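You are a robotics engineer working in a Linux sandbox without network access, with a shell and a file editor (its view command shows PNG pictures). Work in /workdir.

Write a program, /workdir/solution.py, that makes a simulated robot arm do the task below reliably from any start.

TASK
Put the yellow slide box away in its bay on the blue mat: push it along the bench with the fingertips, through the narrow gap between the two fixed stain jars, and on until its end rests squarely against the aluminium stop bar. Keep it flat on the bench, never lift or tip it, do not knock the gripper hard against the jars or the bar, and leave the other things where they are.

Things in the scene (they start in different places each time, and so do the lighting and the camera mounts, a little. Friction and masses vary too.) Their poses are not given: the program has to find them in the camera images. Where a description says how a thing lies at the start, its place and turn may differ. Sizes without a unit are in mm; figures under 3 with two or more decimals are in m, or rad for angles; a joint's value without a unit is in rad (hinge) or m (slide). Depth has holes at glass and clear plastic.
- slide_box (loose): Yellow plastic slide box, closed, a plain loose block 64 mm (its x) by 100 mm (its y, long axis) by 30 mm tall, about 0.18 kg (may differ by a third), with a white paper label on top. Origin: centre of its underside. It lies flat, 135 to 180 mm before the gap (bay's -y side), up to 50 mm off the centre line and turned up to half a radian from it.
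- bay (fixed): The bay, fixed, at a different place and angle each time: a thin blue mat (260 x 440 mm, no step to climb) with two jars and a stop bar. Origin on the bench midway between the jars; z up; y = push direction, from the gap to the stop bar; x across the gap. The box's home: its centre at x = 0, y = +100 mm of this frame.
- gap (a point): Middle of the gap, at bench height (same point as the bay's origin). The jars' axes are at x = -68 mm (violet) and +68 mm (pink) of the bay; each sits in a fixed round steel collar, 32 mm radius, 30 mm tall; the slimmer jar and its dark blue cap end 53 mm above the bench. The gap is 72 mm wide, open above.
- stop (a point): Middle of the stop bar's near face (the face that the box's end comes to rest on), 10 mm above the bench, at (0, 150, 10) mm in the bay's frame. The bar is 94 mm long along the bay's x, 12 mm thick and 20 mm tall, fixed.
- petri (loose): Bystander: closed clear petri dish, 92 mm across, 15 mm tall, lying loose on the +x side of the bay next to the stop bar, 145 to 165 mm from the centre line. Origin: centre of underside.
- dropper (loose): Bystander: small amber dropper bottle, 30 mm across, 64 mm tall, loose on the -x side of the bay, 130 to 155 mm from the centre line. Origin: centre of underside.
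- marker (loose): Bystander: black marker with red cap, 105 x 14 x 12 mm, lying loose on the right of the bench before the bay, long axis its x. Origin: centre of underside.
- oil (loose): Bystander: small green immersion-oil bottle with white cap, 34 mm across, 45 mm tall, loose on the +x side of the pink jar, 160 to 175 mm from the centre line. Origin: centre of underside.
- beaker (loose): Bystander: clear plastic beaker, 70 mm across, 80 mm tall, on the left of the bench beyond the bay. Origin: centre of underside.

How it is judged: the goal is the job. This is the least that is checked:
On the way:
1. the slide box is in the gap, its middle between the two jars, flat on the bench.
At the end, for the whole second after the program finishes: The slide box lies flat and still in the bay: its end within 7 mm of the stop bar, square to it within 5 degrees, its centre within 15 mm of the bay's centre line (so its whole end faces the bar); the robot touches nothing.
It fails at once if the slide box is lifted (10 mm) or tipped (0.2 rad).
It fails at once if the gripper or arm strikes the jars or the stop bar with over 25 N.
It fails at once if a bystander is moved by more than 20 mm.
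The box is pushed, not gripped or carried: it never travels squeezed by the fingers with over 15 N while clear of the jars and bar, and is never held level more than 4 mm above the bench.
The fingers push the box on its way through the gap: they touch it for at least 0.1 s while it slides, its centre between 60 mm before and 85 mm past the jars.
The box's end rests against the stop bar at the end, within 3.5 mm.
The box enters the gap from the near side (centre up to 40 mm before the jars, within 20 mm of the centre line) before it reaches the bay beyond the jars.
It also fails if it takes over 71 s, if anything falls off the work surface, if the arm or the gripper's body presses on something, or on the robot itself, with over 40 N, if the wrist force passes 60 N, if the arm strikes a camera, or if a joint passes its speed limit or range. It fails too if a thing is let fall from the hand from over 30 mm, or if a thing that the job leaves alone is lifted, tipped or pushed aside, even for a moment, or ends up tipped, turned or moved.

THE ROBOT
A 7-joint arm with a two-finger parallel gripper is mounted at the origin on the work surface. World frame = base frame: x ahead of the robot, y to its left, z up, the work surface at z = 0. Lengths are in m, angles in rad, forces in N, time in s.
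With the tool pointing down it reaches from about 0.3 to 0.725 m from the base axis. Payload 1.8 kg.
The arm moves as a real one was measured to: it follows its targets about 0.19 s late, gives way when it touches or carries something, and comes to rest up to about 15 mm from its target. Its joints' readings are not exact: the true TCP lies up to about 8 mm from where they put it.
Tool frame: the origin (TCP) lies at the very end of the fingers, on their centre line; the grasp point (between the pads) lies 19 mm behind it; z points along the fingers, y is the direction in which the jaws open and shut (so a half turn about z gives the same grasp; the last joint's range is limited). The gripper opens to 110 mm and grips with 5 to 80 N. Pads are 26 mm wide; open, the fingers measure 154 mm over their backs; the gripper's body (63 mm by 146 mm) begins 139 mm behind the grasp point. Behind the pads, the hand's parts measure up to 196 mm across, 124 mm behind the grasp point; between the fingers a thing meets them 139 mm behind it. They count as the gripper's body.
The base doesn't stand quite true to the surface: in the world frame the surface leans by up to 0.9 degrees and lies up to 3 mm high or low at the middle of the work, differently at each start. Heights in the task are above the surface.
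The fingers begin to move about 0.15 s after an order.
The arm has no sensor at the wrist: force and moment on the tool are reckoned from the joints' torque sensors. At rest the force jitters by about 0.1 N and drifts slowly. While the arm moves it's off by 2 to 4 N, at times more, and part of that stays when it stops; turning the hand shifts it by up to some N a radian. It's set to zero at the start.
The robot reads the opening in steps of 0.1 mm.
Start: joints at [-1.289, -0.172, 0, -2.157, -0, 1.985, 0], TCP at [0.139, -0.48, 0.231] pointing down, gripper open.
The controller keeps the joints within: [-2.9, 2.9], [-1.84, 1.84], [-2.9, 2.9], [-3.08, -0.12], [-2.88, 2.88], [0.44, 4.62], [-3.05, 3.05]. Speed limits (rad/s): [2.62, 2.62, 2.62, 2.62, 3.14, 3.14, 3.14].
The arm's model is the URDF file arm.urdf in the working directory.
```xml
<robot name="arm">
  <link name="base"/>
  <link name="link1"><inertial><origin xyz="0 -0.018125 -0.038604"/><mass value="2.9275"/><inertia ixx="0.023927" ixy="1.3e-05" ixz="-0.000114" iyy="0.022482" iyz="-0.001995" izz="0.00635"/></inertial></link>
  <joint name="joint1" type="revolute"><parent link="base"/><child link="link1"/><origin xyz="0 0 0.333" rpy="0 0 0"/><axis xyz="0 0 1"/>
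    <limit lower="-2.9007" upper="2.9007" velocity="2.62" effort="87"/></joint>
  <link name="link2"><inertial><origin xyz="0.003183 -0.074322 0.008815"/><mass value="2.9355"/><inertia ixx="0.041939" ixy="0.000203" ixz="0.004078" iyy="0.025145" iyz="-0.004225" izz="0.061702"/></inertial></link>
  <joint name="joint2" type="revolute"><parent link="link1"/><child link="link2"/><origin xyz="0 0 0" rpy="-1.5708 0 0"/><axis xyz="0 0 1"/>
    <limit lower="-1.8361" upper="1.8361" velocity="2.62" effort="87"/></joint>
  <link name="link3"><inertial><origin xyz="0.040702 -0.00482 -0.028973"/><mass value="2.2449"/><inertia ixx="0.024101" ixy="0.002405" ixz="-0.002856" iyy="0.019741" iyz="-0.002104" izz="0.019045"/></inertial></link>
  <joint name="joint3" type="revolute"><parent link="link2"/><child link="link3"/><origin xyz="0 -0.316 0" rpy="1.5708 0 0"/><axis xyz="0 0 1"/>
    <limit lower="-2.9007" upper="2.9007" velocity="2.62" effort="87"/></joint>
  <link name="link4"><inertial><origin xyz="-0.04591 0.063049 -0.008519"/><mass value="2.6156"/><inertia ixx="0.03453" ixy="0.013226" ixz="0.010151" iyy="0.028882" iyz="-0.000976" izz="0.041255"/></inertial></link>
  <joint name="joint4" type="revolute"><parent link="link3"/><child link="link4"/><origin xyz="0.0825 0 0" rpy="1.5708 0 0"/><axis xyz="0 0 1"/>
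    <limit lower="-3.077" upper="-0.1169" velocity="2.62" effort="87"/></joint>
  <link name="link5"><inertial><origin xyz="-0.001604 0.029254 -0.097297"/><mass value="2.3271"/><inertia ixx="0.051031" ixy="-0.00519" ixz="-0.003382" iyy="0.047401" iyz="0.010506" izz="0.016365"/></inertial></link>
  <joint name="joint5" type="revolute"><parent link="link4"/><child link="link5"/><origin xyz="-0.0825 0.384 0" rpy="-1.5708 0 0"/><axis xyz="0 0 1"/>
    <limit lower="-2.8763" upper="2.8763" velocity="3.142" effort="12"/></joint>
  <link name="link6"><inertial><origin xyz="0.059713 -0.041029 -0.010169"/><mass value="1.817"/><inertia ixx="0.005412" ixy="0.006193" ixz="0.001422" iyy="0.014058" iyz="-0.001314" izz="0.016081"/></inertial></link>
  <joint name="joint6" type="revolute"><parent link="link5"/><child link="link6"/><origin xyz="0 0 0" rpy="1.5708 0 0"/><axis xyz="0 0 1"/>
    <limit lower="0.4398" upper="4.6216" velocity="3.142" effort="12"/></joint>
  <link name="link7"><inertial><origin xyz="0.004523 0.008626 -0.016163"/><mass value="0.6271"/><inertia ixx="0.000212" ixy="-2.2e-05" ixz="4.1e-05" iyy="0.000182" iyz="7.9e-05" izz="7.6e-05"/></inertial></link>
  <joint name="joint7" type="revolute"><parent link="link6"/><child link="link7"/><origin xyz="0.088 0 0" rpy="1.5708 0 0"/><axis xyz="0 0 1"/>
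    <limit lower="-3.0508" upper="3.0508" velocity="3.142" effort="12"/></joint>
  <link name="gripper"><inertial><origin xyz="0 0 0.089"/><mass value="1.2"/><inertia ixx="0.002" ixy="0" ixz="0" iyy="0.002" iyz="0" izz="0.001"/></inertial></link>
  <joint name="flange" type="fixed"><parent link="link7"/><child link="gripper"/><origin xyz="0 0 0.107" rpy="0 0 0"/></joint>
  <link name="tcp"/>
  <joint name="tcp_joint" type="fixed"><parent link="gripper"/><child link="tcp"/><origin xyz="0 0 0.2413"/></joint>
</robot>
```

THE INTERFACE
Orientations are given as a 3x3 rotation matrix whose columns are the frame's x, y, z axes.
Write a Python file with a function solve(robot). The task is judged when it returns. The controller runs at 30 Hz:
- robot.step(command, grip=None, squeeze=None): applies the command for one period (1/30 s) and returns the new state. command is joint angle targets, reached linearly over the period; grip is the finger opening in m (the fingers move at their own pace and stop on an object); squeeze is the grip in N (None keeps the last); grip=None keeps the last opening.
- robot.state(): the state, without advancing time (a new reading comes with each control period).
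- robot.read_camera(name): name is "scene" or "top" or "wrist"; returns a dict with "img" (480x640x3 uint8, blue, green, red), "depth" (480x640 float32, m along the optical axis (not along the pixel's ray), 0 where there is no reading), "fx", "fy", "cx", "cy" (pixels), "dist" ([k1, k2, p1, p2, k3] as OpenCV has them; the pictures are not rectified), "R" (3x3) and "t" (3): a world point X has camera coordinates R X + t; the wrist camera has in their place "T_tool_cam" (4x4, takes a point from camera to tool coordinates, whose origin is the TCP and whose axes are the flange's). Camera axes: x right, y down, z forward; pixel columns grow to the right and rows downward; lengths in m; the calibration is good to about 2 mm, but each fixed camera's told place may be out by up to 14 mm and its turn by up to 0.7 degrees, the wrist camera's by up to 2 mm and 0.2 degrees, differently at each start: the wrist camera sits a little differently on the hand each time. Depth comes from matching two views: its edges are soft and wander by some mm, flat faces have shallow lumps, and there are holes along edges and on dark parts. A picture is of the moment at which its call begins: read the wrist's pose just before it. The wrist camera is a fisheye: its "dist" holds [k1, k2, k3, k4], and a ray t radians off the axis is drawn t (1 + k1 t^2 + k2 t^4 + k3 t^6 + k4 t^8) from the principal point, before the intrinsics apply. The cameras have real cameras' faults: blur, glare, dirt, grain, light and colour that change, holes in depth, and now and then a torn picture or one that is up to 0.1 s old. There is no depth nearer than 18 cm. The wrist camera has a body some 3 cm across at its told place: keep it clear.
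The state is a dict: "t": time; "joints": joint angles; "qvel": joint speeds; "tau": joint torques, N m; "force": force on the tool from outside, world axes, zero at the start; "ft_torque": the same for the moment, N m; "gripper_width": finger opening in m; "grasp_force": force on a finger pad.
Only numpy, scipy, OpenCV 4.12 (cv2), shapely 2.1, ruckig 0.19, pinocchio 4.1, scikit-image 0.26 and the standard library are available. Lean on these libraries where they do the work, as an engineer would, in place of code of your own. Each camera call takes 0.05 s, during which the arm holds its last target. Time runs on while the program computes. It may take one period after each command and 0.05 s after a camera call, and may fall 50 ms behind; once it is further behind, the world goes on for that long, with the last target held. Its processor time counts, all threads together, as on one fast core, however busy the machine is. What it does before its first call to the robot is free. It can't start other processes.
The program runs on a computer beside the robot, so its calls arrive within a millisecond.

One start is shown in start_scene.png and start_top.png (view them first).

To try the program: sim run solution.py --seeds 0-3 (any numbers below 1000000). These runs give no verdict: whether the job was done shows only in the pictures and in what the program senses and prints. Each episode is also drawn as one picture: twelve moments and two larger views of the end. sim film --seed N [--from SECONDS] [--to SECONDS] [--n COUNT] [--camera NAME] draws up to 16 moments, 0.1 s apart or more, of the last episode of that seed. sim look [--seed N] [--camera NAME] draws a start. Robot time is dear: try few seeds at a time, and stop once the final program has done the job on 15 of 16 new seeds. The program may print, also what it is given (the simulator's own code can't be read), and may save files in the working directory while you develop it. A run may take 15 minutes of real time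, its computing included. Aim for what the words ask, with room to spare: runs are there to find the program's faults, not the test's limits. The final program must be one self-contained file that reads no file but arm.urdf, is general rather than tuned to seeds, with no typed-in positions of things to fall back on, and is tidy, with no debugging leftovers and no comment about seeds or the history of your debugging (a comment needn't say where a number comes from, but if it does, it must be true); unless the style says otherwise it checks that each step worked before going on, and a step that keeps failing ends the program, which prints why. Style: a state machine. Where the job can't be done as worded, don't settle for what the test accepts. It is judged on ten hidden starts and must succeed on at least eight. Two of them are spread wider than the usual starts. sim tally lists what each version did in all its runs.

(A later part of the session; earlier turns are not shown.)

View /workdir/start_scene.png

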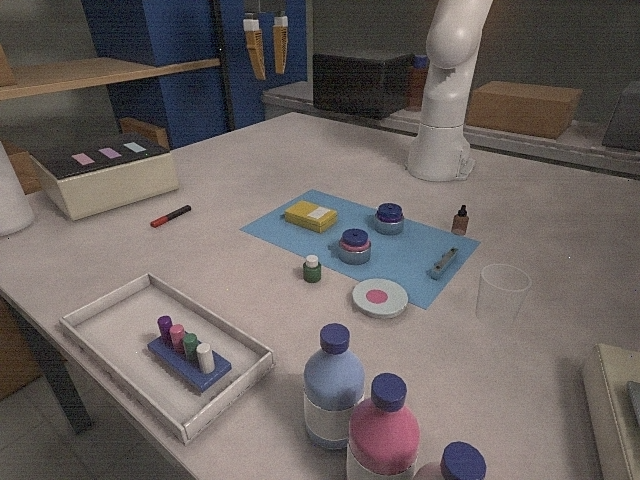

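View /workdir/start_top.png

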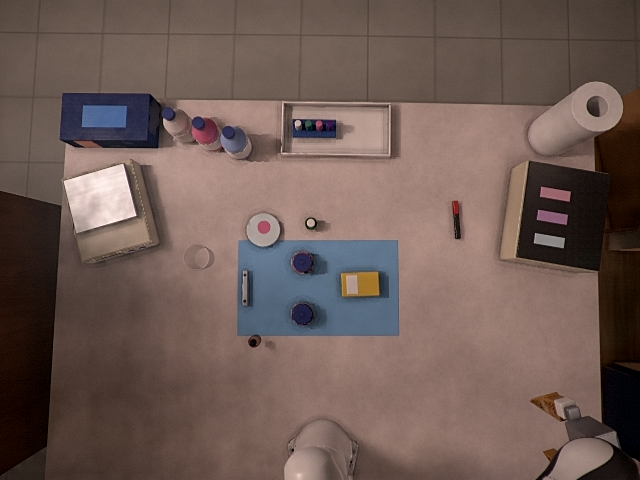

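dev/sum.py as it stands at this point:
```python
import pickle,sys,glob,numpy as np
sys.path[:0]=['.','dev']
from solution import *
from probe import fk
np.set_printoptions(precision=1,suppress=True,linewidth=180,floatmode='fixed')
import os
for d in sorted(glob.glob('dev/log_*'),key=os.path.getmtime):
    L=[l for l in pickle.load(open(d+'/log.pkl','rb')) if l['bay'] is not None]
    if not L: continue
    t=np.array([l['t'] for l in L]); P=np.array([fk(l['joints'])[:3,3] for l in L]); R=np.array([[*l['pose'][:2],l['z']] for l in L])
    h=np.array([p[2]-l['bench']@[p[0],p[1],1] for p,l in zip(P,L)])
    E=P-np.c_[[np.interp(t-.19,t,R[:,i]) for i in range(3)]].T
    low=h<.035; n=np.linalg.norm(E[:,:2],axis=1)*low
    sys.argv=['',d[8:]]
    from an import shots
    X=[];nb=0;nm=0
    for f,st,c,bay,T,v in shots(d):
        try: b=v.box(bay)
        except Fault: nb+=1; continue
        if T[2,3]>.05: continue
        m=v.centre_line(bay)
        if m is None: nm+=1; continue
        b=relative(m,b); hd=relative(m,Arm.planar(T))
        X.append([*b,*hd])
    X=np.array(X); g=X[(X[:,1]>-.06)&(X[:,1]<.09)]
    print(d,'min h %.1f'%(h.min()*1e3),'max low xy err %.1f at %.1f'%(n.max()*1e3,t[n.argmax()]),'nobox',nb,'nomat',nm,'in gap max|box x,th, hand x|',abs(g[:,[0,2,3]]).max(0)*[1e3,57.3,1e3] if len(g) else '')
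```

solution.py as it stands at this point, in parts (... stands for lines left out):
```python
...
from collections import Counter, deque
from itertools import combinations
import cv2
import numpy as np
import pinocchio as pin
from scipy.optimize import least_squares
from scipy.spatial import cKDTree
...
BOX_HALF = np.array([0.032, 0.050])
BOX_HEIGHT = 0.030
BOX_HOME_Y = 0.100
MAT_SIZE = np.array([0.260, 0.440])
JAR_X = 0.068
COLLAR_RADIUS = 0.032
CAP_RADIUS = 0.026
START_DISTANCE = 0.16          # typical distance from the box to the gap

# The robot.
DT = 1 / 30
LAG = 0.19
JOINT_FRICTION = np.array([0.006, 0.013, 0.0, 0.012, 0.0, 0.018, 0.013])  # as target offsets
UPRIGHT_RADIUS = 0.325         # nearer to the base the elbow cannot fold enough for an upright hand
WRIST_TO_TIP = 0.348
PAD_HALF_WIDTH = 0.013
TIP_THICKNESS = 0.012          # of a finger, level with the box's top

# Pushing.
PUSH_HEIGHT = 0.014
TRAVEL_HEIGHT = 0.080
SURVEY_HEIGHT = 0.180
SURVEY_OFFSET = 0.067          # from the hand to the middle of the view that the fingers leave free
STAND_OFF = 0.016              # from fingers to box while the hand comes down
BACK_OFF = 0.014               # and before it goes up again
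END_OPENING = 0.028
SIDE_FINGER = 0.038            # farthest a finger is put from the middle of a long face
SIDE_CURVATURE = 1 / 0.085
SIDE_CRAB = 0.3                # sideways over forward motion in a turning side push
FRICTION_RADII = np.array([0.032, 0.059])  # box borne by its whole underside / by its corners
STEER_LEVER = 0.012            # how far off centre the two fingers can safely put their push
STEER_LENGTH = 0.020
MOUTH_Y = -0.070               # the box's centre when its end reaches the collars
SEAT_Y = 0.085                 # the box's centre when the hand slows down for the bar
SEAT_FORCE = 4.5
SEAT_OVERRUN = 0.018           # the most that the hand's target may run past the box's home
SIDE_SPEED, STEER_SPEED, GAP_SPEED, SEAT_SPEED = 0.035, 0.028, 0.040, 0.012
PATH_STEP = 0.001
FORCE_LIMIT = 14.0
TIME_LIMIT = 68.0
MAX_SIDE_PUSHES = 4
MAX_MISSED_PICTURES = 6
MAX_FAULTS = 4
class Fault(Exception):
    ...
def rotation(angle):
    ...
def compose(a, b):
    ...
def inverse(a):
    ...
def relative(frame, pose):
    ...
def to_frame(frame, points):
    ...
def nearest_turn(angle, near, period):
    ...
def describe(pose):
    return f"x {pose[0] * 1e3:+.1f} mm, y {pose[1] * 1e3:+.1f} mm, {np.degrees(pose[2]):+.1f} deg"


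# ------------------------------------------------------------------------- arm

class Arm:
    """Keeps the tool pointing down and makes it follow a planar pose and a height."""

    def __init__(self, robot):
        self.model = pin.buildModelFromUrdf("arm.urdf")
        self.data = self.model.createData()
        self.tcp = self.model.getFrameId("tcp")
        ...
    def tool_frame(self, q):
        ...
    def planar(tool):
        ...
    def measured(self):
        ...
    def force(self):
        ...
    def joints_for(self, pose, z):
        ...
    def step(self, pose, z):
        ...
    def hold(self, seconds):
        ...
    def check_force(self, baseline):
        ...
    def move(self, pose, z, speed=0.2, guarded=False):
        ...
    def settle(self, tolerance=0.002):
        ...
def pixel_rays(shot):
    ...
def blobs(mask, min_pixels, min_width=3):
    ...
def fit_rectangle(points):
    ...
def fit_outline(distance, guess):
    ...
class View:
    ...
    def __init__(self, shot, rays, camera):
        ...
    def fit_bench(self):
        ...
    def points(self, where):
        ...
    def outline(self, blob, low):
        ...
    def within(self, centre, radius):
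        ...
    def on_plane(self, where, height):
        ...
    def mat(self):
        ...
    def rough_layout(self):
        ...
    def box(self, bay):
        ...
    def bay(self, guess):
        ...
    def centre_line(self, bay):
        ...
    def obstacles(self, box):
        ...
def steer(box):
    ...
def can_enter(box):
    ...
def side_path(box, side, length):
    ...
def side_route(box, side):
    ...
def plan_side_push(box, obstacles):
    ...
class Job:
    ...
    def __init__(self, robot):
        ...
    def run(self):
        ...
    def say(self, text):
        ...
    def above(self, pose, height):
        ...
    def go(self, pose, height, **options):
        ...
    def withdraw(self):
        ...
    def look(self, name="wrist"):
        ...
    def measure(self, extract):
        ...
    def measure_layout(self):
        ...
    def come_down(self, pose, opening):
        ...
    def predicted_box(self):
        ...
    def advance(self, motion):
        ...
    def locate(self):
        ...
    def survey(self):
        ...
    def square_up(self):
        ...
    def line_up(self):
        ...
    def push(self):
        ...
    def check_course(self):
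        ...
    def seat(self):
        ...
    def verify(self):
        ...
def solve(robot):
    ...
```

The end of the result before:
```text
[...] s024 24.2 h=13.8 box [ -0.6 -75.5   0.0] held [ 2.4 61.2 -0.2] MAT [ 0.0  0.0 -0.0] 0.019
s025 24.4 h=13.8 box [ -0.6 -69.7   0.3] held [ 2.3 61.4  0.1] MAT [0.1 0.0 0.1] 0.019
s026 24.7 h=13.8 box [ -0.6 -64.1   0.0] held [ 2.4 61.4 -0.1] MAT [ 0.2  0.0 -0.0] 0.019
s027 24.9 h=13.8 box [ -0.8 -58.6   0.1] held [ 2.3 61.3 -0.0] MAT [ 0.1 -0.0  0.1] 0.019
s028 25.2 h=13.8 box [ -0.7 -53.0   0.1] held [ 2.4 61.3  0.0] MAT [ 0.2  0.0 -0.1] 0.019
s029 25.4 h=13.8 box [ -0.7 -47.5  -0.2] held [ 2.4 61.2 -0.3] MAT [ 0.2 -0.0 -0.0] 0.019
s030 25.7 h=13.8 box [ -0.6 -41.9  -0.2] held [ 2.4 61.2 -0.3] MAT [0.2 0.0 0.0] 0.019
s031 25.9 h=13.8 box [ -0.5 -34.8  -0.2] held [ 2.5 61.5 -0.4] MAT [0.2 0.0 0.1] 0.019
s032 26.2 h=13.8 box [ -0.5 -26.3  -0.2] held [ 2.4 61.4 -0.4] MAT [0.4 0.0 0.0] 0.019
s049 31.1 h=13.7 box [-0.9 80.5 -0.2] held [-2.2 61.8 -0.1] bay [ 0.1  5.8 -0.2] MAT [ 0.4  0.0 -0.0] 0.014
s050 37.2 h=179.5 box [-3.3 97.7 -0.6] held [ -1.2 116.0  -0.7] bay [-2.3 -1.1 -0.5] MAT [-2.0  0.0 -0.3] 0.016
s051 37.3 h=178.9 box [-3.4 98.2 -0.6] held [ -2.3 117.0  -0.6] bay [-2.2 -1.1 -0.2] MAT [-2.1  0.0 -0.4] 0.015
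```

```bash
cd /workdir; rm -r dev/log_*; cat solution.py dev/tail.py > dev/run.py; sim run dev/run.py --seeds 150; sed 's/^UPRIGHT_RADIUS = 0.325/UPRIGHT_RADIUS = 0.45/' dev/run.py > dev/lean.py; sim run dev/lean.py --seeds 112; python dev/sum.py; sed -n '/^class Job/,$p' solution.py
```

```text
seed 150: ran (35.73 s)
  peaks (forces smoothed over 0.04 s; joint_speed as a share of its limit): {'wrist_N': 7.2, 'joint_speed': 0.49}
  printed:
    [  3.7 s] box at x +18.7 mm, y -146.8 mm, -22.0 deg
    [ 14.0 s] box at x -1.2 mm, y -139.5 mm, -7.7 deg
    [ 30.4 s] stopped pushing at 4.5 N
    [ 34.4 s] done: box at x -1.7 mm, y +99.7 mm, +0.0 deg
    dev/log_14002
seed 150 drawn, picture: /workdir/pics/film_17_150.png
1 run
seed 112: ran (37.23 s)
  peaks (forces smoothed over 0.04 s; joint_speed as a share of its limit): {'wrist_N': 7.89, 'joint_speed': 0.54}
  printed:
    [  3.8 s] box at x -42.0 mm, y -156.9 mm, -12.9 deg
    [ 14.1 s] box at x +4.2 mm, y -164.4 mm, +0.4 deg
    [ 31.9 s] stopped pushing at 4.9 N
    [ 35.9 s] done: box at x +2.4 mm, y +99.3 mm, +0.6 deg
    dev/log_1636
seed 112 drawn, picture: /workdir/pics/film_18_112.png
1 run
dev/log_14002 min h 10.6 max low xy err 9.4 at 8.4 nobox 0 nomat 0 in gap max|box x,th, hand x| [2.4 0.5 2.5]
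dev/log_1636 min h 12.7 max low xy err 7.9 at 32.1 nobox 0 nomat 0 in gap max|box x,th, hand x| [2.4 0.5 1.8]
class Job:
    """Each state is a method that does one step, checks it and returns the next state."""

    def __init__(self, robot):
        self.robot = robot
        self.arm = Arm(robot)
        self.rays = {}
        self.bench = np.zeros(3)
        self.bay = None           # in the world
        self.box = None           # in the bay
        self.held = None          # the box in the hand's frame, while it is pushed from behind
        self.obstacles = None     # in the bay
        self.retreat = None       # in the world: the way back from the box, during a push
        self.side_pushes = 0
        self.faults = Counter()

    def run(self):
        state = self.locate
        while state is not None:
            name = state.__name__.upper()
            try:
                state = state()
            except Fault as fault:
                self.say(f"{name}: {fault}")
                self.faults[name] += 1
                self.withdraw()
                if self.faults[name] >= MAX_FAULTS:
                    return self.say(f"giving up: {name} keeps failing")
                state = self.locate if self.bay is None else self.survey
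            if state is not None and self.arm.state["t"] > TIME_LIMIT:
                self.withdraw()
                return self.say("giving up: out of time")

    # Helpers.

    def say(self, text):
        print(f"[{self.arm.state['t']:5.1f} s] {text}")

    def above(self, pose, height):
        return self.bench @ [pose[0], pose[1], 1] + height

    def go(self, pose, height, **options):
        """Move the hand to a pose in the bay's frame."""
        pose = compose(self.bay, pose)
        self.arm.move(pose, self.above(pose, height), **options)

    def withdraw(self):
        """Draw the fingers back from the box, if they are at it, and raise them, if they are low."""
        arm = self.arm
        if self.retreat is not None:
            arm.move(arm.pose + np.r_[self.retreat * BACK_OFF, 0], arm.z)
            arm.hold(0.5)
            self.retreat = None
        if arm.z < self.above(arm.pose, TRAVEL_HEIGHT) - 0.01:
            arm.move(arm.pose, self.above(arm.pose, TRAVEL_HEIGHT), speed=0.1)

    def look(self, name="wrist"):
        """Take a picture; also gives the hand's pose at that moment."""
        tool = self.arm.measured()
        shot = self.robot.read_camera(name)
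        if name not in self.rays:
            self.rays[name] = pixel_rays(shot)
        if name == "wrist":
            camera = tool @ shot["T_tool_cam"]
        else:
            camera = np.linalg.inv(np.vstack([np.c_[shot["R"], shot["t"]], [0, 0, 0, 1]]))
        hand = Arm.planar(tool)
        hand[2] = nearest_turn(hand[2], self.arm.pose[2], 2 * np.pi)
        return View(shot, self.rays[name], camera), hand

    def measure(self, extract):
        """The mean of what two pictures give, once two of them agree."""
        results, reason = [], "the pictures disagree"
        for _ in range(6):
            try:
                view, _ = self.look()
                result = np.array(extract(view))
            except Fault as fault:
                reason = str(fault)
            else:
                for other in results:
                    if np.all(np.abs(result - other) < [0.002, 0.002, 0.02]):
                        self.bench = view.bench
                        return (result + other) / 2, view
                results.append(result)
            self.arm.hold(2 * DT)
        raise Fault(reason)

    def measure_layout(self):
        """Find bay and box in the same pictures, so that the arm's errors cancel between them."""
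        self.arm.settle(0.004)
        (self.bay, box), view = self.measure(lambda view: (bay := view.bay(self.bay), view.box(bay)))
        self.box = relative(self.bay, box)
        ring = COLLAR_RADIUS * np.array([rotation(a)[0] for a in np.linspace(0, 2 * np.pi, 40)])
        self.obstacles = np.vstack([to_frame(self.bay, view.obstacles(box)),
                                    ring + [JAR_X, 0], ring - [JAR_X, 0]])

    def come_down(self, pose, opening):
        self.arm.opening = opening
        self.go(pose, TRAVEL_HEIGHT)
        self.arm.settle(0.003)
        if abs(self.arm.state["gripper_width"] - opening) > 0.004:
            self.arm.hold(0.6)
        self.go(pose, PUSH_HEIGHT, speed=0.05, guarded=True)
        self.arm.settle()

    def predicted_box(self):
        """The box in the bay, once the arm has reached its present target."""
        return relative(self.bay, compose(self.arm.pose, self.held))

    def advance(self, motion):
        """Move the hand for one period so as to give the box this motion in its own frame."""
        pose = compose(compose(compose(self.arm.pose, self.held), motion), inverse(self.held))
        self.arm.step(pose, self.arm.z + np.clip(self.above(pose, PUSH_HEIGHT) - self.arm.z, -1e-4, 1e-4))

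    # States.

    def locate(self):
        """Find the bay roughly; the fixed cameras take turns if that fails."""
        self.arm.hold(0.1)
        view, _ = self.look(("top", "scene")[self.faults["LOCATE"] % 2])
        self.bay = view.rough_layout()
        return self.survey

    def survey(self):
        """Look at box and jars from close by and choose the next push."""
        self.arm.opening = 2 * SIDE_FINGER
        along = -START_DISTANCE if self.box is None else self.box[1]
        self.go([-SURVEY_OFFSET, along / 2, -np.pi / 2], SURVEY_HEIGHT + 0.03 * self.faults["SURVEY"])
        self.measure_layout()
        self.say(f"box at {describe(self.box)}")
        nearly = abs(self.box[0]) < 0.007 and abs(self.box[2]) < 0.07
        if can_enter(self.box) or self.box[1] > MOUTH_Y or (nearly and self.side_pushes >= 2):
            return self.line_up
        if self.side_pushes < MAX_SIDE_PUSHES:
            return self.square_up
        raise Fault("the side pushes have not brought the box into line")

    def square_up(self):
        """Push on a long face to centre and turn the box; the next survey checks the result."""
        path, opening = plan_side_push(self.box, self.obstacles)
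        self.side_pushes += 1
        self.come_down(path[0], opening)
        self.retreat = rotation(self.bay[2]) @ (path[0, :2] - path[1, :2]) / PATH_STEP
        baseline = self.arm.force()
        for u in np.linspace(0, 1, round((0.4 + len(path) * PATH_STEP / SIDE_SPEED) / DT)):
            index = (len(path) - 1) * u * u * (3 - 2 * u)
            pose = compose(self.bay, [np.interp(index, np.arange(len(path)), v) for v in path.T])
            self.arm.step(pose, self.above(pose, PUSH_HEIGHT))
            self.arm.check_force(baseline)
        self.arm.settle()
        self.withdraw()
        return self.survey

    def line_up(self):
        """Bring the fingertips down behind the box and up to its end."""
        reach = BOX_HALF[1] + PAD_HALF_WIDTH
        self.come_down(compose(self.box, [0, -reach - STAND_OFF, 0]), END_OPENING)
        expected = compose(self.bay, self.box)
        box, _ = self.measure(lambda view: view.box(self.bay))
        if np.any(np.abs(box - expected) > [0.015, 0.015, 0.06]):
            raise Fault("the box is not where it was")
        # The box has not moved since the survey, so it tells where the bay is from this posture.
        self.bay = compose(box, inverse(self.box))
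        self.retreat = -rotation(self.bay[2])[:, 1]
        self.go(compose(self.box, [0, -reach - 0.002, 0]), PUSH_HEIGHT, speed=0.04, guarded=True)
        self.held = np.array([0, reach, 0])
        return self.push

    def push(self):
        """Steer the box through the gap, watching it with the wrist camera."""
        arm, baseline, missed = self.arm, self.arm.force(), 0
        while self.predicted_box()[1] < SEAT_Y:
            for _ in range(6):
                box = self.predicted_box()
                motion = steer(box)
                if motion[2] * self.held[2] < 0 and abs(self.held[2]) > 0.04:
                    motion[2] = 0     # the box is not keeping up with the hand's turn
                self.advance(motion * DT * (STEER_SPEED if box[1] < MOUTH_Y + 0.03 else GAP_SPEED))
                arm.check_force(baseline)
                if box[1] > SEAT_Y:
                    break
            try:
                view, hand = self.look()
                self.bench = view.bench
                if (bay := view.centre_line(self.bay)) is not None:
                    self.bay += 0.5 * (bay - self.bay)
                self.held += 0.5 * (relative(hand, view.box(self.bay)) - self.held)
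                missed = 0
            except Fault:
                missed += 1
                if missed > MAX_MISSED_PICTURES:
                    raise
            self.check_course()
        return self.seat

    def check_course(self):
        box, hand = self.predicted_box(), relative(self.bay, self.arm.pose)
        if abs(self.held[0]) > 0.012 or abs(self.held[2]) > 0.2:
            raise Fault("the box has slipped off the fingertips")
        if MOUTH_Y < box[1] < 0 and (abs(box[0]) > 0.010 or abs(box[2]) > 0.15):
            raise Fault("the box is out of line at the gap")
        if abs(hand[1]) < 0.05 and abs(hand[0]) > 0.007:
            raise Fault("the fingers are too near a jar")

    def seat(self):
        """Creep on until the bar is felt."""
        arm, baseline = self.arm, self.arm.force()
        while True:
            arm.check_force(baseline)
            resistance = (arm.force() - baseline)[:2] @ self.retreat
            beyond = self.predicted_box()[1] - BOX_HOME_Y
            if (beyond > 0 and resistance > SEAT_FORCE) or beyond > SEAT_OVERRUN:
                break
            self.advance(np.array([0, SEAT_SPEED * DT, 0]))
        self.say(f"stopped pushing at {resistance:.1f} N")
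        self.withdraw()
        return self.verify

    def verify(self):
        """With the hand well clear, see that the box is home."""
        self.go([0, -0.02, 0], SURVEY_HEIGHT)
        self.measure_layout()
        if np.any(np.abs(self.box - [0, BOX_HOME_Y, 0]) > [0.010, 0.0025, 0.04]):
            raise Fault(f"the box is not home: {describe(self.box)}")
        self.say(f"done: box at {describe(self.box)}")
        return None


def solve(robot):
    Job(robot).run()
```

```bash
cd /workdir; python - <<'E'
s=open('solution.py').read()
a='''            self.arm.hold(0.6)
'''
assert s.count(a)==1
s=s.replace(a,'''            raise Fault("the fingers have not reached their opening")
''')
s=s.replace('''    def come_down(self, pose, opening):
''','''    def come_down(self, pose, opening):
        """Set the fingers' opening over a pose in the bay and lower them to pushing height."""
''').replace('''    def check_course(self):
''','''    def check_course(self):
        """Break off the push before box or fingers can jam against a jar."""
''').replace("Keeps the tool pointing down and makes it follow a planar pose and a height.","Makes the downward-pointing tool follow a planar pose and a height.")
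open('solution.py','w').write(s)
E
sim run solution.py --seeds 5000-5003; sim run solution.py --seeds 5004-5007
```

```text
seed 5000: ran (36.65 s)
  peaks (forces smoothed over 0.04 s; joint_speed as a share of its limit): {'wrist_N': 6.96, 'joint_speed': 0.51}
  printed:
    [  3.2 s] box at x -32.8 mm, y -156.3 mm, -23.5 deg
    [ 13.3 s] box at x +1.2 mm, y -171.3 mm, +0.0 deg
    [ 31.3 s] stopped pushing at 4.8 N
    [ 35.3 s] done: box at x -1.6 mm, y +99.7 mm, +0.1 deg
seed 5001: ran (37.7 s)
  peaks (forces smoothed over 0.04 s; joint_speed as a share of its limit): {'wrist_N': 7.97, 'joint_speed': 0.5}
  printed:
    [  4.4 s] box at x +26.6 mm, y -152.5 mm, -11.1 deg
    [ 15.3 s] box at x -1.3 mm, y -149.7 mm, +0.1 deg
    [ 32.3 s] stopped pushing at 4.7 N
    [ 36.4 s] done: box at x +0.1 mm, y +100.5 mm, +0.1 deg
seed 5002: ran (26.77 s)
  peaks (forces smoothed over 0.04 s; joint_speed as a share of its limit): {'wrist_N': 7.06, 'joint_speed': 0.53}
  printed:
    [  3.7 s] box at x -20.5 mm, y -166.0 mm, -7.2 deg
    [ 21.4 s] stopped pushing at 4.8 N
    [ 25.4 s] done: box at x -0.9 mm, y +99.6 mm, +0.4 deg
seed 5003: ran (35.48 s)
  peaks (forces smoothed over 0.04 s; joint_speed as a share of its limit): {'wrist_N': 6.83, 'joint_speed': 0.52}
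  printed:
    [  4.0 s] box at x -7.6 mm, y -150.5 mm, +8.1 deg
    [ 13.3 s] box at x +0.3 mm, y -147.6 mm, +1.9 deg
    [ 30.1 s] stopped pushing at 4.9 N
    [ 34.1 s] done: box at x -0.4 mm, y +99.4 mm, +0.1 deg
seed 5000 drawn, picture: /workdir/pics/film_22_5000.png
seed 5001 drawn, picture: /workdir/pics/film_22_5001.png
seed 5002 drawn, picture: /workdir/pics/film_22_5002.png
seed 5003 drawn, picture: /workdir/pics/film_22_5003.png
4 run
seed 5004: ran (36.6 s)
  peaks (forces smoothed over 0.04 s; joint_speed as a share of its limit): {'wrist_N': 7.24, 'joint_speed': 0.49}
  printed:
    [  3.4 s] box at x -42.2 mm, y -161.8 mm, -3.2 deg
    [ 13.7 s] box at x -3.0 mm, y -162.2 mm, +0.3 deg
    [ 31.2 s] stopped pushing at 4.8 N
    [ 35.2 s] done: box at x -0.7 mm, y +100.1 mm, -0.1 deg
seed 5005: ran (37.08 s)
  peaks (forces smoothed over 0.04 s; joint_speed as a share of its limit): {'wrist_N': 7.66, 'joint_speed': 0.49}
  printed:
    [  3.7 s] box at x +40.6 mm, y -155.8 mm, -21.5 deg
    [ 15.0 s] box at x -1.4 mm, y -145.5 mm, +0.6 deg
    [ 31.7 s] stopped pushing at 4.8 N
    [ 35.7 s] done: box at x -2.2 mm, y +100.1 mm, -0.1 deg
seed 5006: ran (26.53 s)
  peaks (forces smoothed over 0.04 s; joint_speed as a share of its limit): {'wrist_N': 7.77, 'joint_speed': 0.52}
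  printed:
    [  4.2 s] box at x -3.0 mm, y -148.9 mm, -0.6 deg
    [ 21.2 s] stopped pushing at 4.8 N
    [ 25.2 s] done: box at x +1.2 mm, y +100.2 mm, +0.4 deg
seed 5007: ran (37.15 s)
  peaks (forces smoothed over 0.04 s; joint_speed as a share of its limit): {'wrist_N': 8.16, 'joint_speed': 0.48}
  printed:
    [  3.5 s] box at x -43.9 mm, y -178.8 mm, +22.6 deg
    [ 14.0 s] box at x -2.6 mm, y -170.6 mm, -0.6 deg
    [ 31.8 s] stopped pushing at 4.5 N
    [ 35.8 s] done: box at x -2.5 mm, y +99.8 mm, +0.6 deg
seed 5004 drawn, picture: /workdir/pics/film_26_5004.png
seed 5005 drawn, picture: /workdir/pics/film_26_5005.png
seed 5006 drawn, picture: /workdir/pics/film_26_5006.png
seed 5007 drawn, picture: /workdir/pics/film_26_5007.png
4 run
```

```bash
cd /workdir; sim film --seed 5007 --from 27 --to 33.5 --n 12 --camera scene; sim run solution.py --seeds 5008-5011 | grep -v drawn; sim run solution.py --seeds 5012-5015 | grep -v drawn; ls pics | grep part; python - <<'E'
import cv2,glob,numpy as np
im=[cv2.imread(glob.glob('/workdir/pics/film_*_%d.png'%s)[0])[675:1000,60:540] for s in range(5000,5016)]
cv2.imwrite('/workdir/dev/a.png',np.vstack([np.hstack(im[i:i+4]) for i in range(0,16,4)]))
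E
sim tally
```

View /workdir/dev/a.png

```text
picture: /workdir/pics/part_1_5007.png
seed 5008: ran (37.35 s)
  peaks (forces smoothed over 0.04 s; joint_speed as a share of its limit): {'wrist_N': 6.68, 'joint_speed': 0.51}
  printed:
    [  3.7 s] box at x -49.5 mm, y -163.3 mm, -12.6 deg
    [ 14.2 s] box at x +0.0 mm, y -169.6 mm, +0.2 deg
    [ 32.0 s] stopped pushing at 4.7 N
    [ 36.0 s] done: box at x -0.4 mm, y +99.6 mm, -0.1 deg
seed 5009: ran (36.9 s)
  peaks (forces smoothed over 0.04 s; joint_speed as a share of its limit): {'wrist_N': 8.25, 'joint_speed': 0.53}
  printed:
    [  4.0 s] box at x -11.5 mm, y -174.0 mm, +19.6 deg
    [ 13.5 s] box at x +1.9 mm, y -167.1 mm, +10.0 deg
    [ 31.5 s] stopped pushing at 4.9 N
    [ 35.5 s] done: box at x +3.0 mm, y +100.3 mm, -0.2 deg
seed 5010: ran (37.53 s)
  peaks (forces smoothed over 0.04 s; joint_speed as a share of its limit): {'wrist_N': 6.45, 'joint_speed': 0.55}
  printed:
    [  3.8 s] box at x +39.2 mm, y -154.6 mm, -10.4 deg
    [ 15.1 s] box at x -0.6 mm, y -150.8 mm, -0.2 deg
    [ 32.2 s] stopped pushing at 4.6 N
    [ 36.2 s] done: box at x +0.1 mm, y +99.6 mm, -0.1 deg
seed 5011: ran (38.58 s)
  peaks (forces smoothed over 0.04 s; joint_speed as a share of its limit): {'wrist_N': 7.29, 'joint_speed': 0.52}
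  printed:
    [  3.7 s] box at x +49.2 mm, y -168.8 mm, +5.9 deg
    [ 15.4 s] box at x +0.9 mm, y -168.7 mm, -0.2 deg
    [ 33.2 s] stopped pushing at 4.7 N
    [ 37.2 s] done: box at x +0.6 mm, y +99.4 mm, +0.1 deg
4 run
seed 5012: ran (35.87 s)
  peaks (forces smoothed over 0.04 s; joint_speed as a share of its limit): {'wrist_N': 7.34, 'joint_speed': 0.51}
  printed:
    [  3.8 s] box at x -6.6 mm, y -158.8 mm, -18.4 deg
    [ 13.1 s] box at x +4.0 mm, y -164.7 mm, -10.1 deg
    [ 30.5 s] stopped pushing at 4.6 N
    [ 34.5 s] done: box at x -1.5 mm, y +100.1 mm, -0.3 deg
seed 5013: ran (36.62 s)
  peaks (forces smoothed over 0.04 s; joint_speed as a share of its limit): {'wrist_N': 8.28, 'joint_speed': 0.51}
  printed:
    [  3.9 s] box at x -9.1 mm, y -172.3 mm, -17.5 deg
    [ 13.2 s] box at x -0.0 mm, y -178.1 mm, -10.2 deg
    [ 31.2 s] stopped pushing at 4.5 N
    [ 35.3 s] done: box at x +1.7 mm, y +99.9 mm, +0.3 deg
seed 5014: ran (36.4 s)
  peaks (forces smoothed over 0.04 s; joint_speed as a share of its limit): {'wrist_N': 8.28, 'joint_speed': 0.52}
  printed:
    [  4.1 s] box at x +20.8 mm, y -139.8 mm, -17.8 deg
    [ 14.8 s] box at x +0.7 mm, y -133.7 mm, -3.9 deg
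    [ 31.0 s] stopped pushing at 4.8 N
    [ 35.0 s] done: box at x -0.9 mm, y +100.5 mm, +0.0 deg
seed 5015: ran (26.13 s)
  peaks (forces smoothed over 0.04 s; joint_speed as a share of its limit): {'wrist_N': 8.21, 'joint_speed': 0.52}
  printed:
    [  3.9 s] box at x -10.7 mm, y -143.8 mm, +1.3 deg
    [ 20.8 s] stopped pushing at 4.9 N
    [ 24.8 s] done: box at x -0.9 mm, y +100.0 mm, -0.3 deg
4 run
part_0_3.png
part_1_5007.png
version 1, dev/probe.py: 1 runs, on seeds 2; peak wrist force 1 N, highest fall 0 mm, largest shift of a thing to be left alone 0 mm
version 2, dev/run.py: 2 runs, on seeds 2-3; peak wrist force 3 N, highest fall 0 mm, largest shift of a thing to be left alone 0 mm
version 3, dev/run.py: 2 runs, on seeds 2-3; peak wrist force 8 N, highest fall 0 mm, largest shift of a thing to be left alone 0 mm
version 4, dev/run.py: 3 runs, on seeds 4-6; peak wrist force 8 N, highest fall 0 mm, largest shift of a thing to be left alone 0 mm
version 5, dev/run.py: 4 runs, on seeds 6-9; peak wrist force 7 N, highest fall 0 mm, largest shift of a thing to be left alone 0 mm
version 6, dev/run.py: 4 runs, on seeds 107,123,150,165; peak wrist force 8 N, highest fall 0 mm, largest shift of a thing to be left alone 0 mm
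version 7, dev/run.py: 1 runs, on seeds 150; peak wrist force 7 N, highest fall 0 mm, largest shift of a thing to be left alone 0 mm
version 8, dev/lean.py: 1 runs, on seeds 112; peak wrist force 8 N, highest fall 0 mm, largest shift of a thing to be left alone 0 mm
version 9, solution.py as it stands: 16 runs, on seeds 5000-5015; peak wrist force 8 N, highest fall 0 mm, largest shift of a thing to be left alone 0 mm
```

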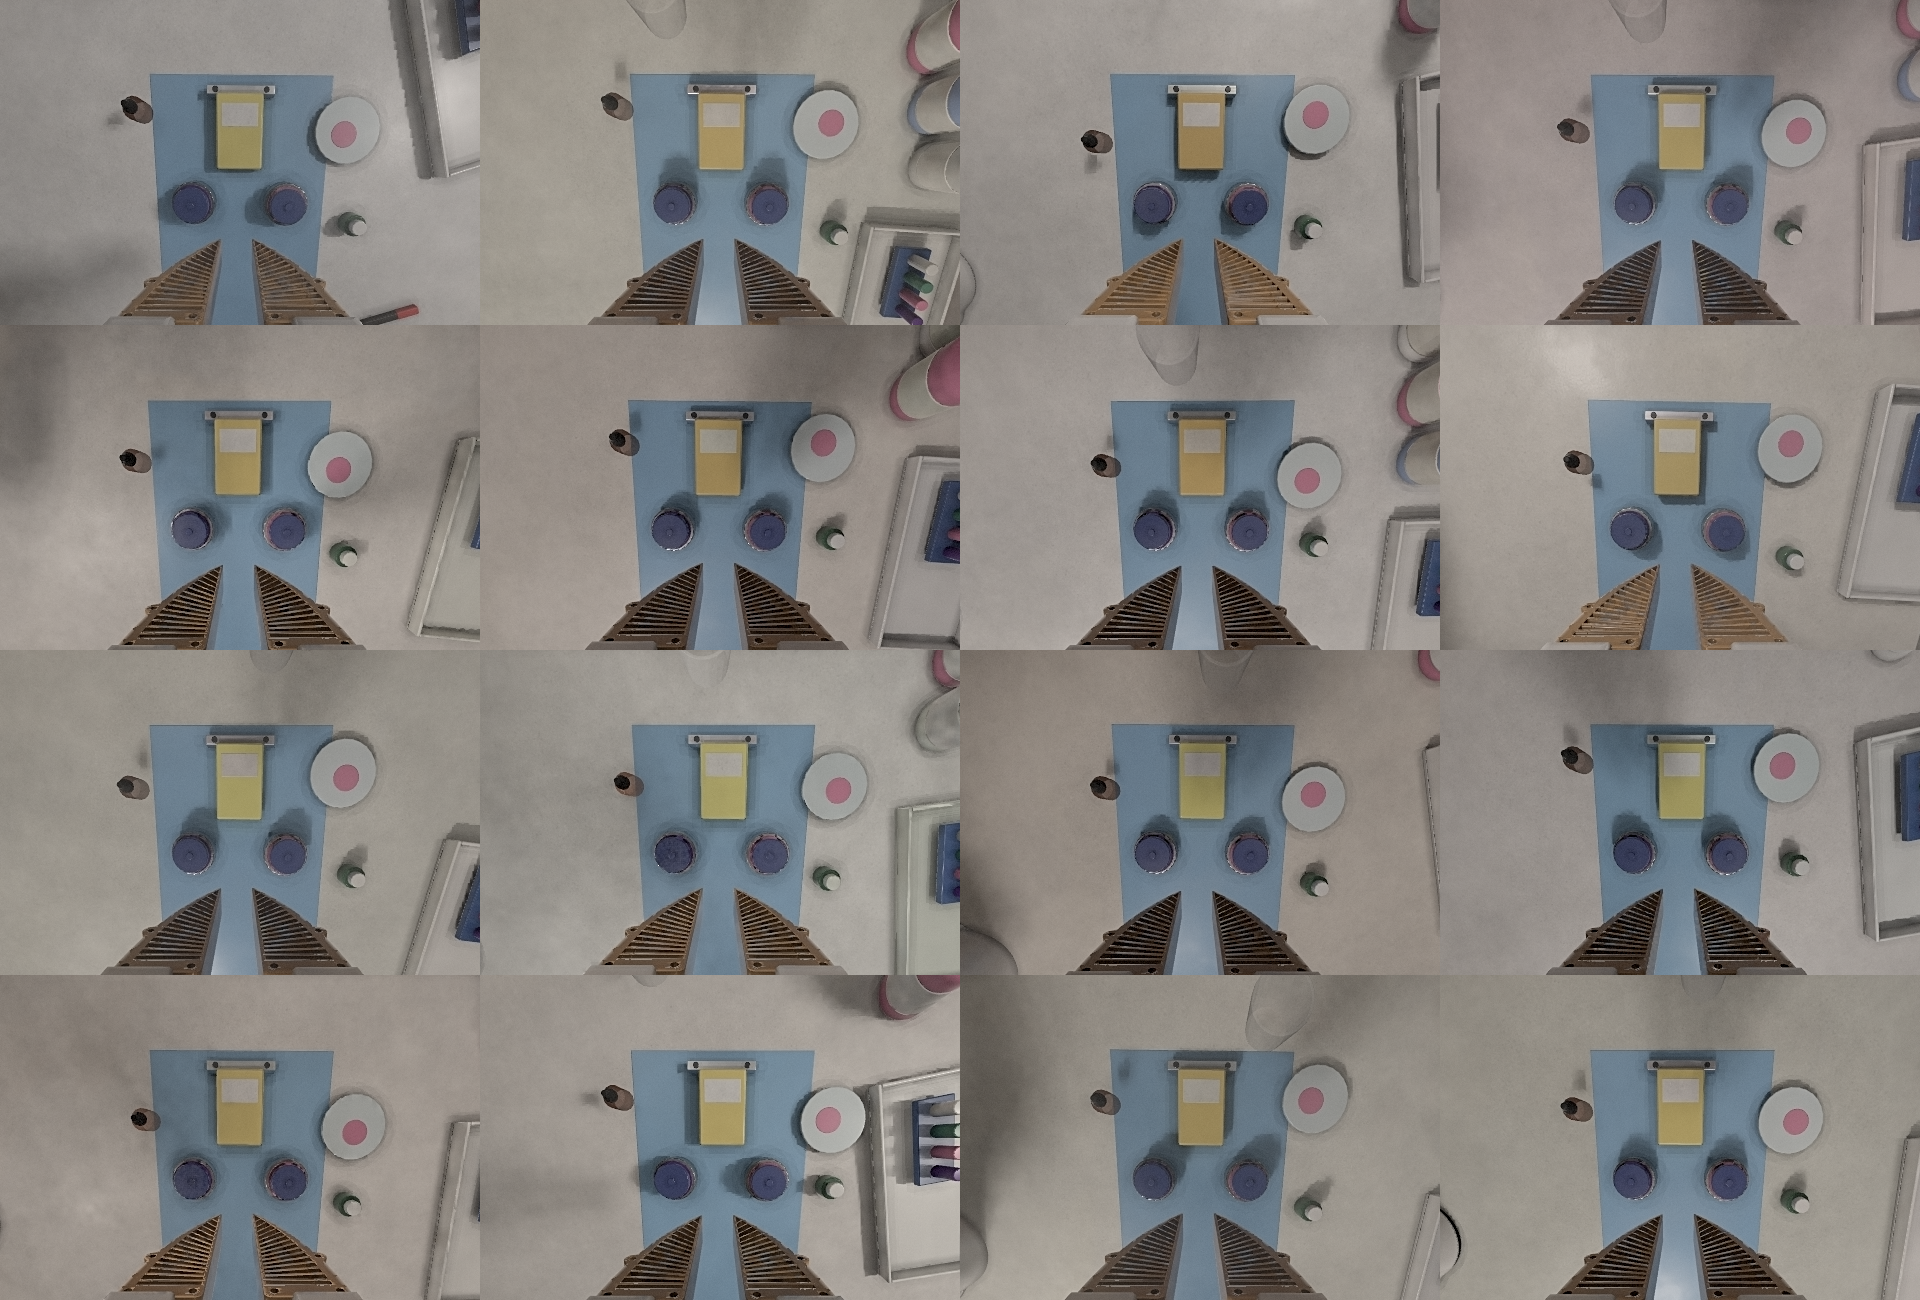

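View /workdir/pics/part_1_5007.png

```bash
cd /workdir; rm -rf dev/log_* __pycache__; grep -n -i "seed\|debug\|pickle\|open(" solution.py; sed -n 1,70p solution.py
```

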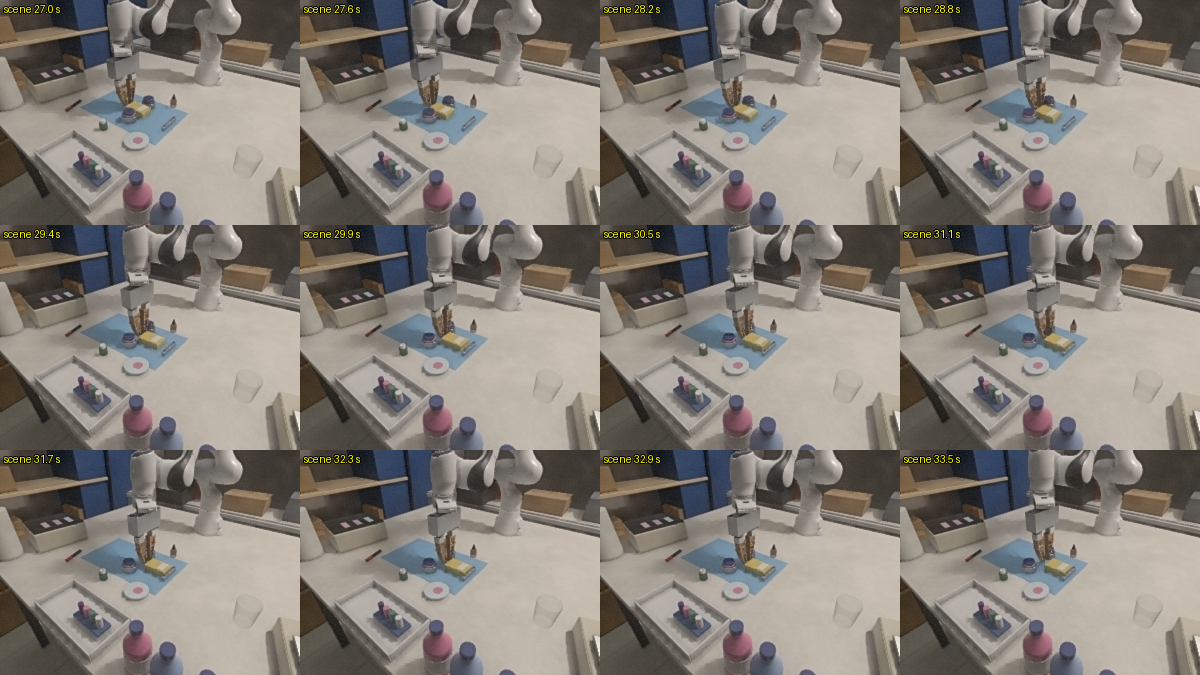

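```text
"""Push the slide box through the gap between the jars and up to the stop bar.

States:  LOCATE -> SURVEY -> (SQUARE_UP -> SURVEY)* -> LINE_UP -> PUSH -> SEAT -> VERIFY

The box is only ever pushed, with the side edges of the two parted fingertips.
Two contacts on one face make it follow the hand along any gentle enough curve.

Planar poses are arrays (x, y, angle). The y axis of the bay, of the box and of
the hand is "forward"; the hand's forward side is the one that has the camera.
"""
from collections import Counter, deque
from itertools import combinations

import cv2
import numpy as np
import pinocchio as pin
from scipy.optimize import least_squares
from scipy.spatial import cKDTree

cv2.setNumThreads(1)

# The things (m, rad).
BOX_HALF = np.array([0.032, 0.050])
BOX_HEIGHT = 0.030
BOX_HOME_Y = 0.100
MAT_SIZE = np.array([0.260, 0.440])
JAR_X = 0.068
COLLAR_RADIUS = 0.032
CAP_RADIUS = 0.026
START_DISTANCE = 0.16          # typical distance from the box to the gap

# The robot.
DT = 1 / 30
LAG = 0.19
JOINT_FRICTION = np.array([0.006, 0.013, 0.0, 0.012, 0.0, 0.018, 0.013])  # as target offsets
UPRIGHT_RADIUS = 0.325         # nearer to the base the elbow cannot fold enough for an upright hand
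WRIST_TO_TIP = 0.348
PAD_HALF_WIDTH = 0.013
TIP_THICKNESS = 0.012          # of a finger, level with the box's top

# Pushing.
PUSH_HEIGHT = 0.014
TRAVEL_HEIGHT = 0.080
SURVEY_HEIGHT = 0.180
SURVEY_OFFSET = 0.067          # from the hand to the middle of the view that the fingers leave free
STAND_OFF = 0.016              # from fingers to box while the hand comes down
BACK_OFF = 0.014               # and before it goes up again
END_OPENING = 0.028
SIDE_FINGER = 0.038            # farthest a finger is put from the middle of a long face
SIDE_CURVATURE = 1 / 0.085
SIDE_CRAB = 0.3                # sideways over forward motion in a turning side push
FRICTION_RADII = np.array([0.032, 0.059])  # box borne by its whole underside / by its corners
STEER_LEVER = 0.012            # how far off centre the two fingers can safely put their push
STEER_LENGTH = 0.020
MOUTH_Y = -0.070               # the box's centre when its end reaches the collars
SEAT_Y = 0.085                 # the box's centre when the hand slows down for the bar
SEAT_FORCE = 4.5
SEAT_OVERRUN = 0.018           # the most that the hand's target may run past the box's home
SIDE_SPEED, STEER_SPEED, GAP_SPEED, SEAT_SPEED = 0.035, 0.028, 0.040, 0.012
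PATH_STEP = 0.001
FORCE_LIMIT = 14.0

TIME_LIMIT = 68.0
MAX_SIDE_PUSHES = 4
MAX_MISSED_PICTURES = 6
MAX_FAULTS = 4


class Fault(Exception):
    """A step did not work."""
```

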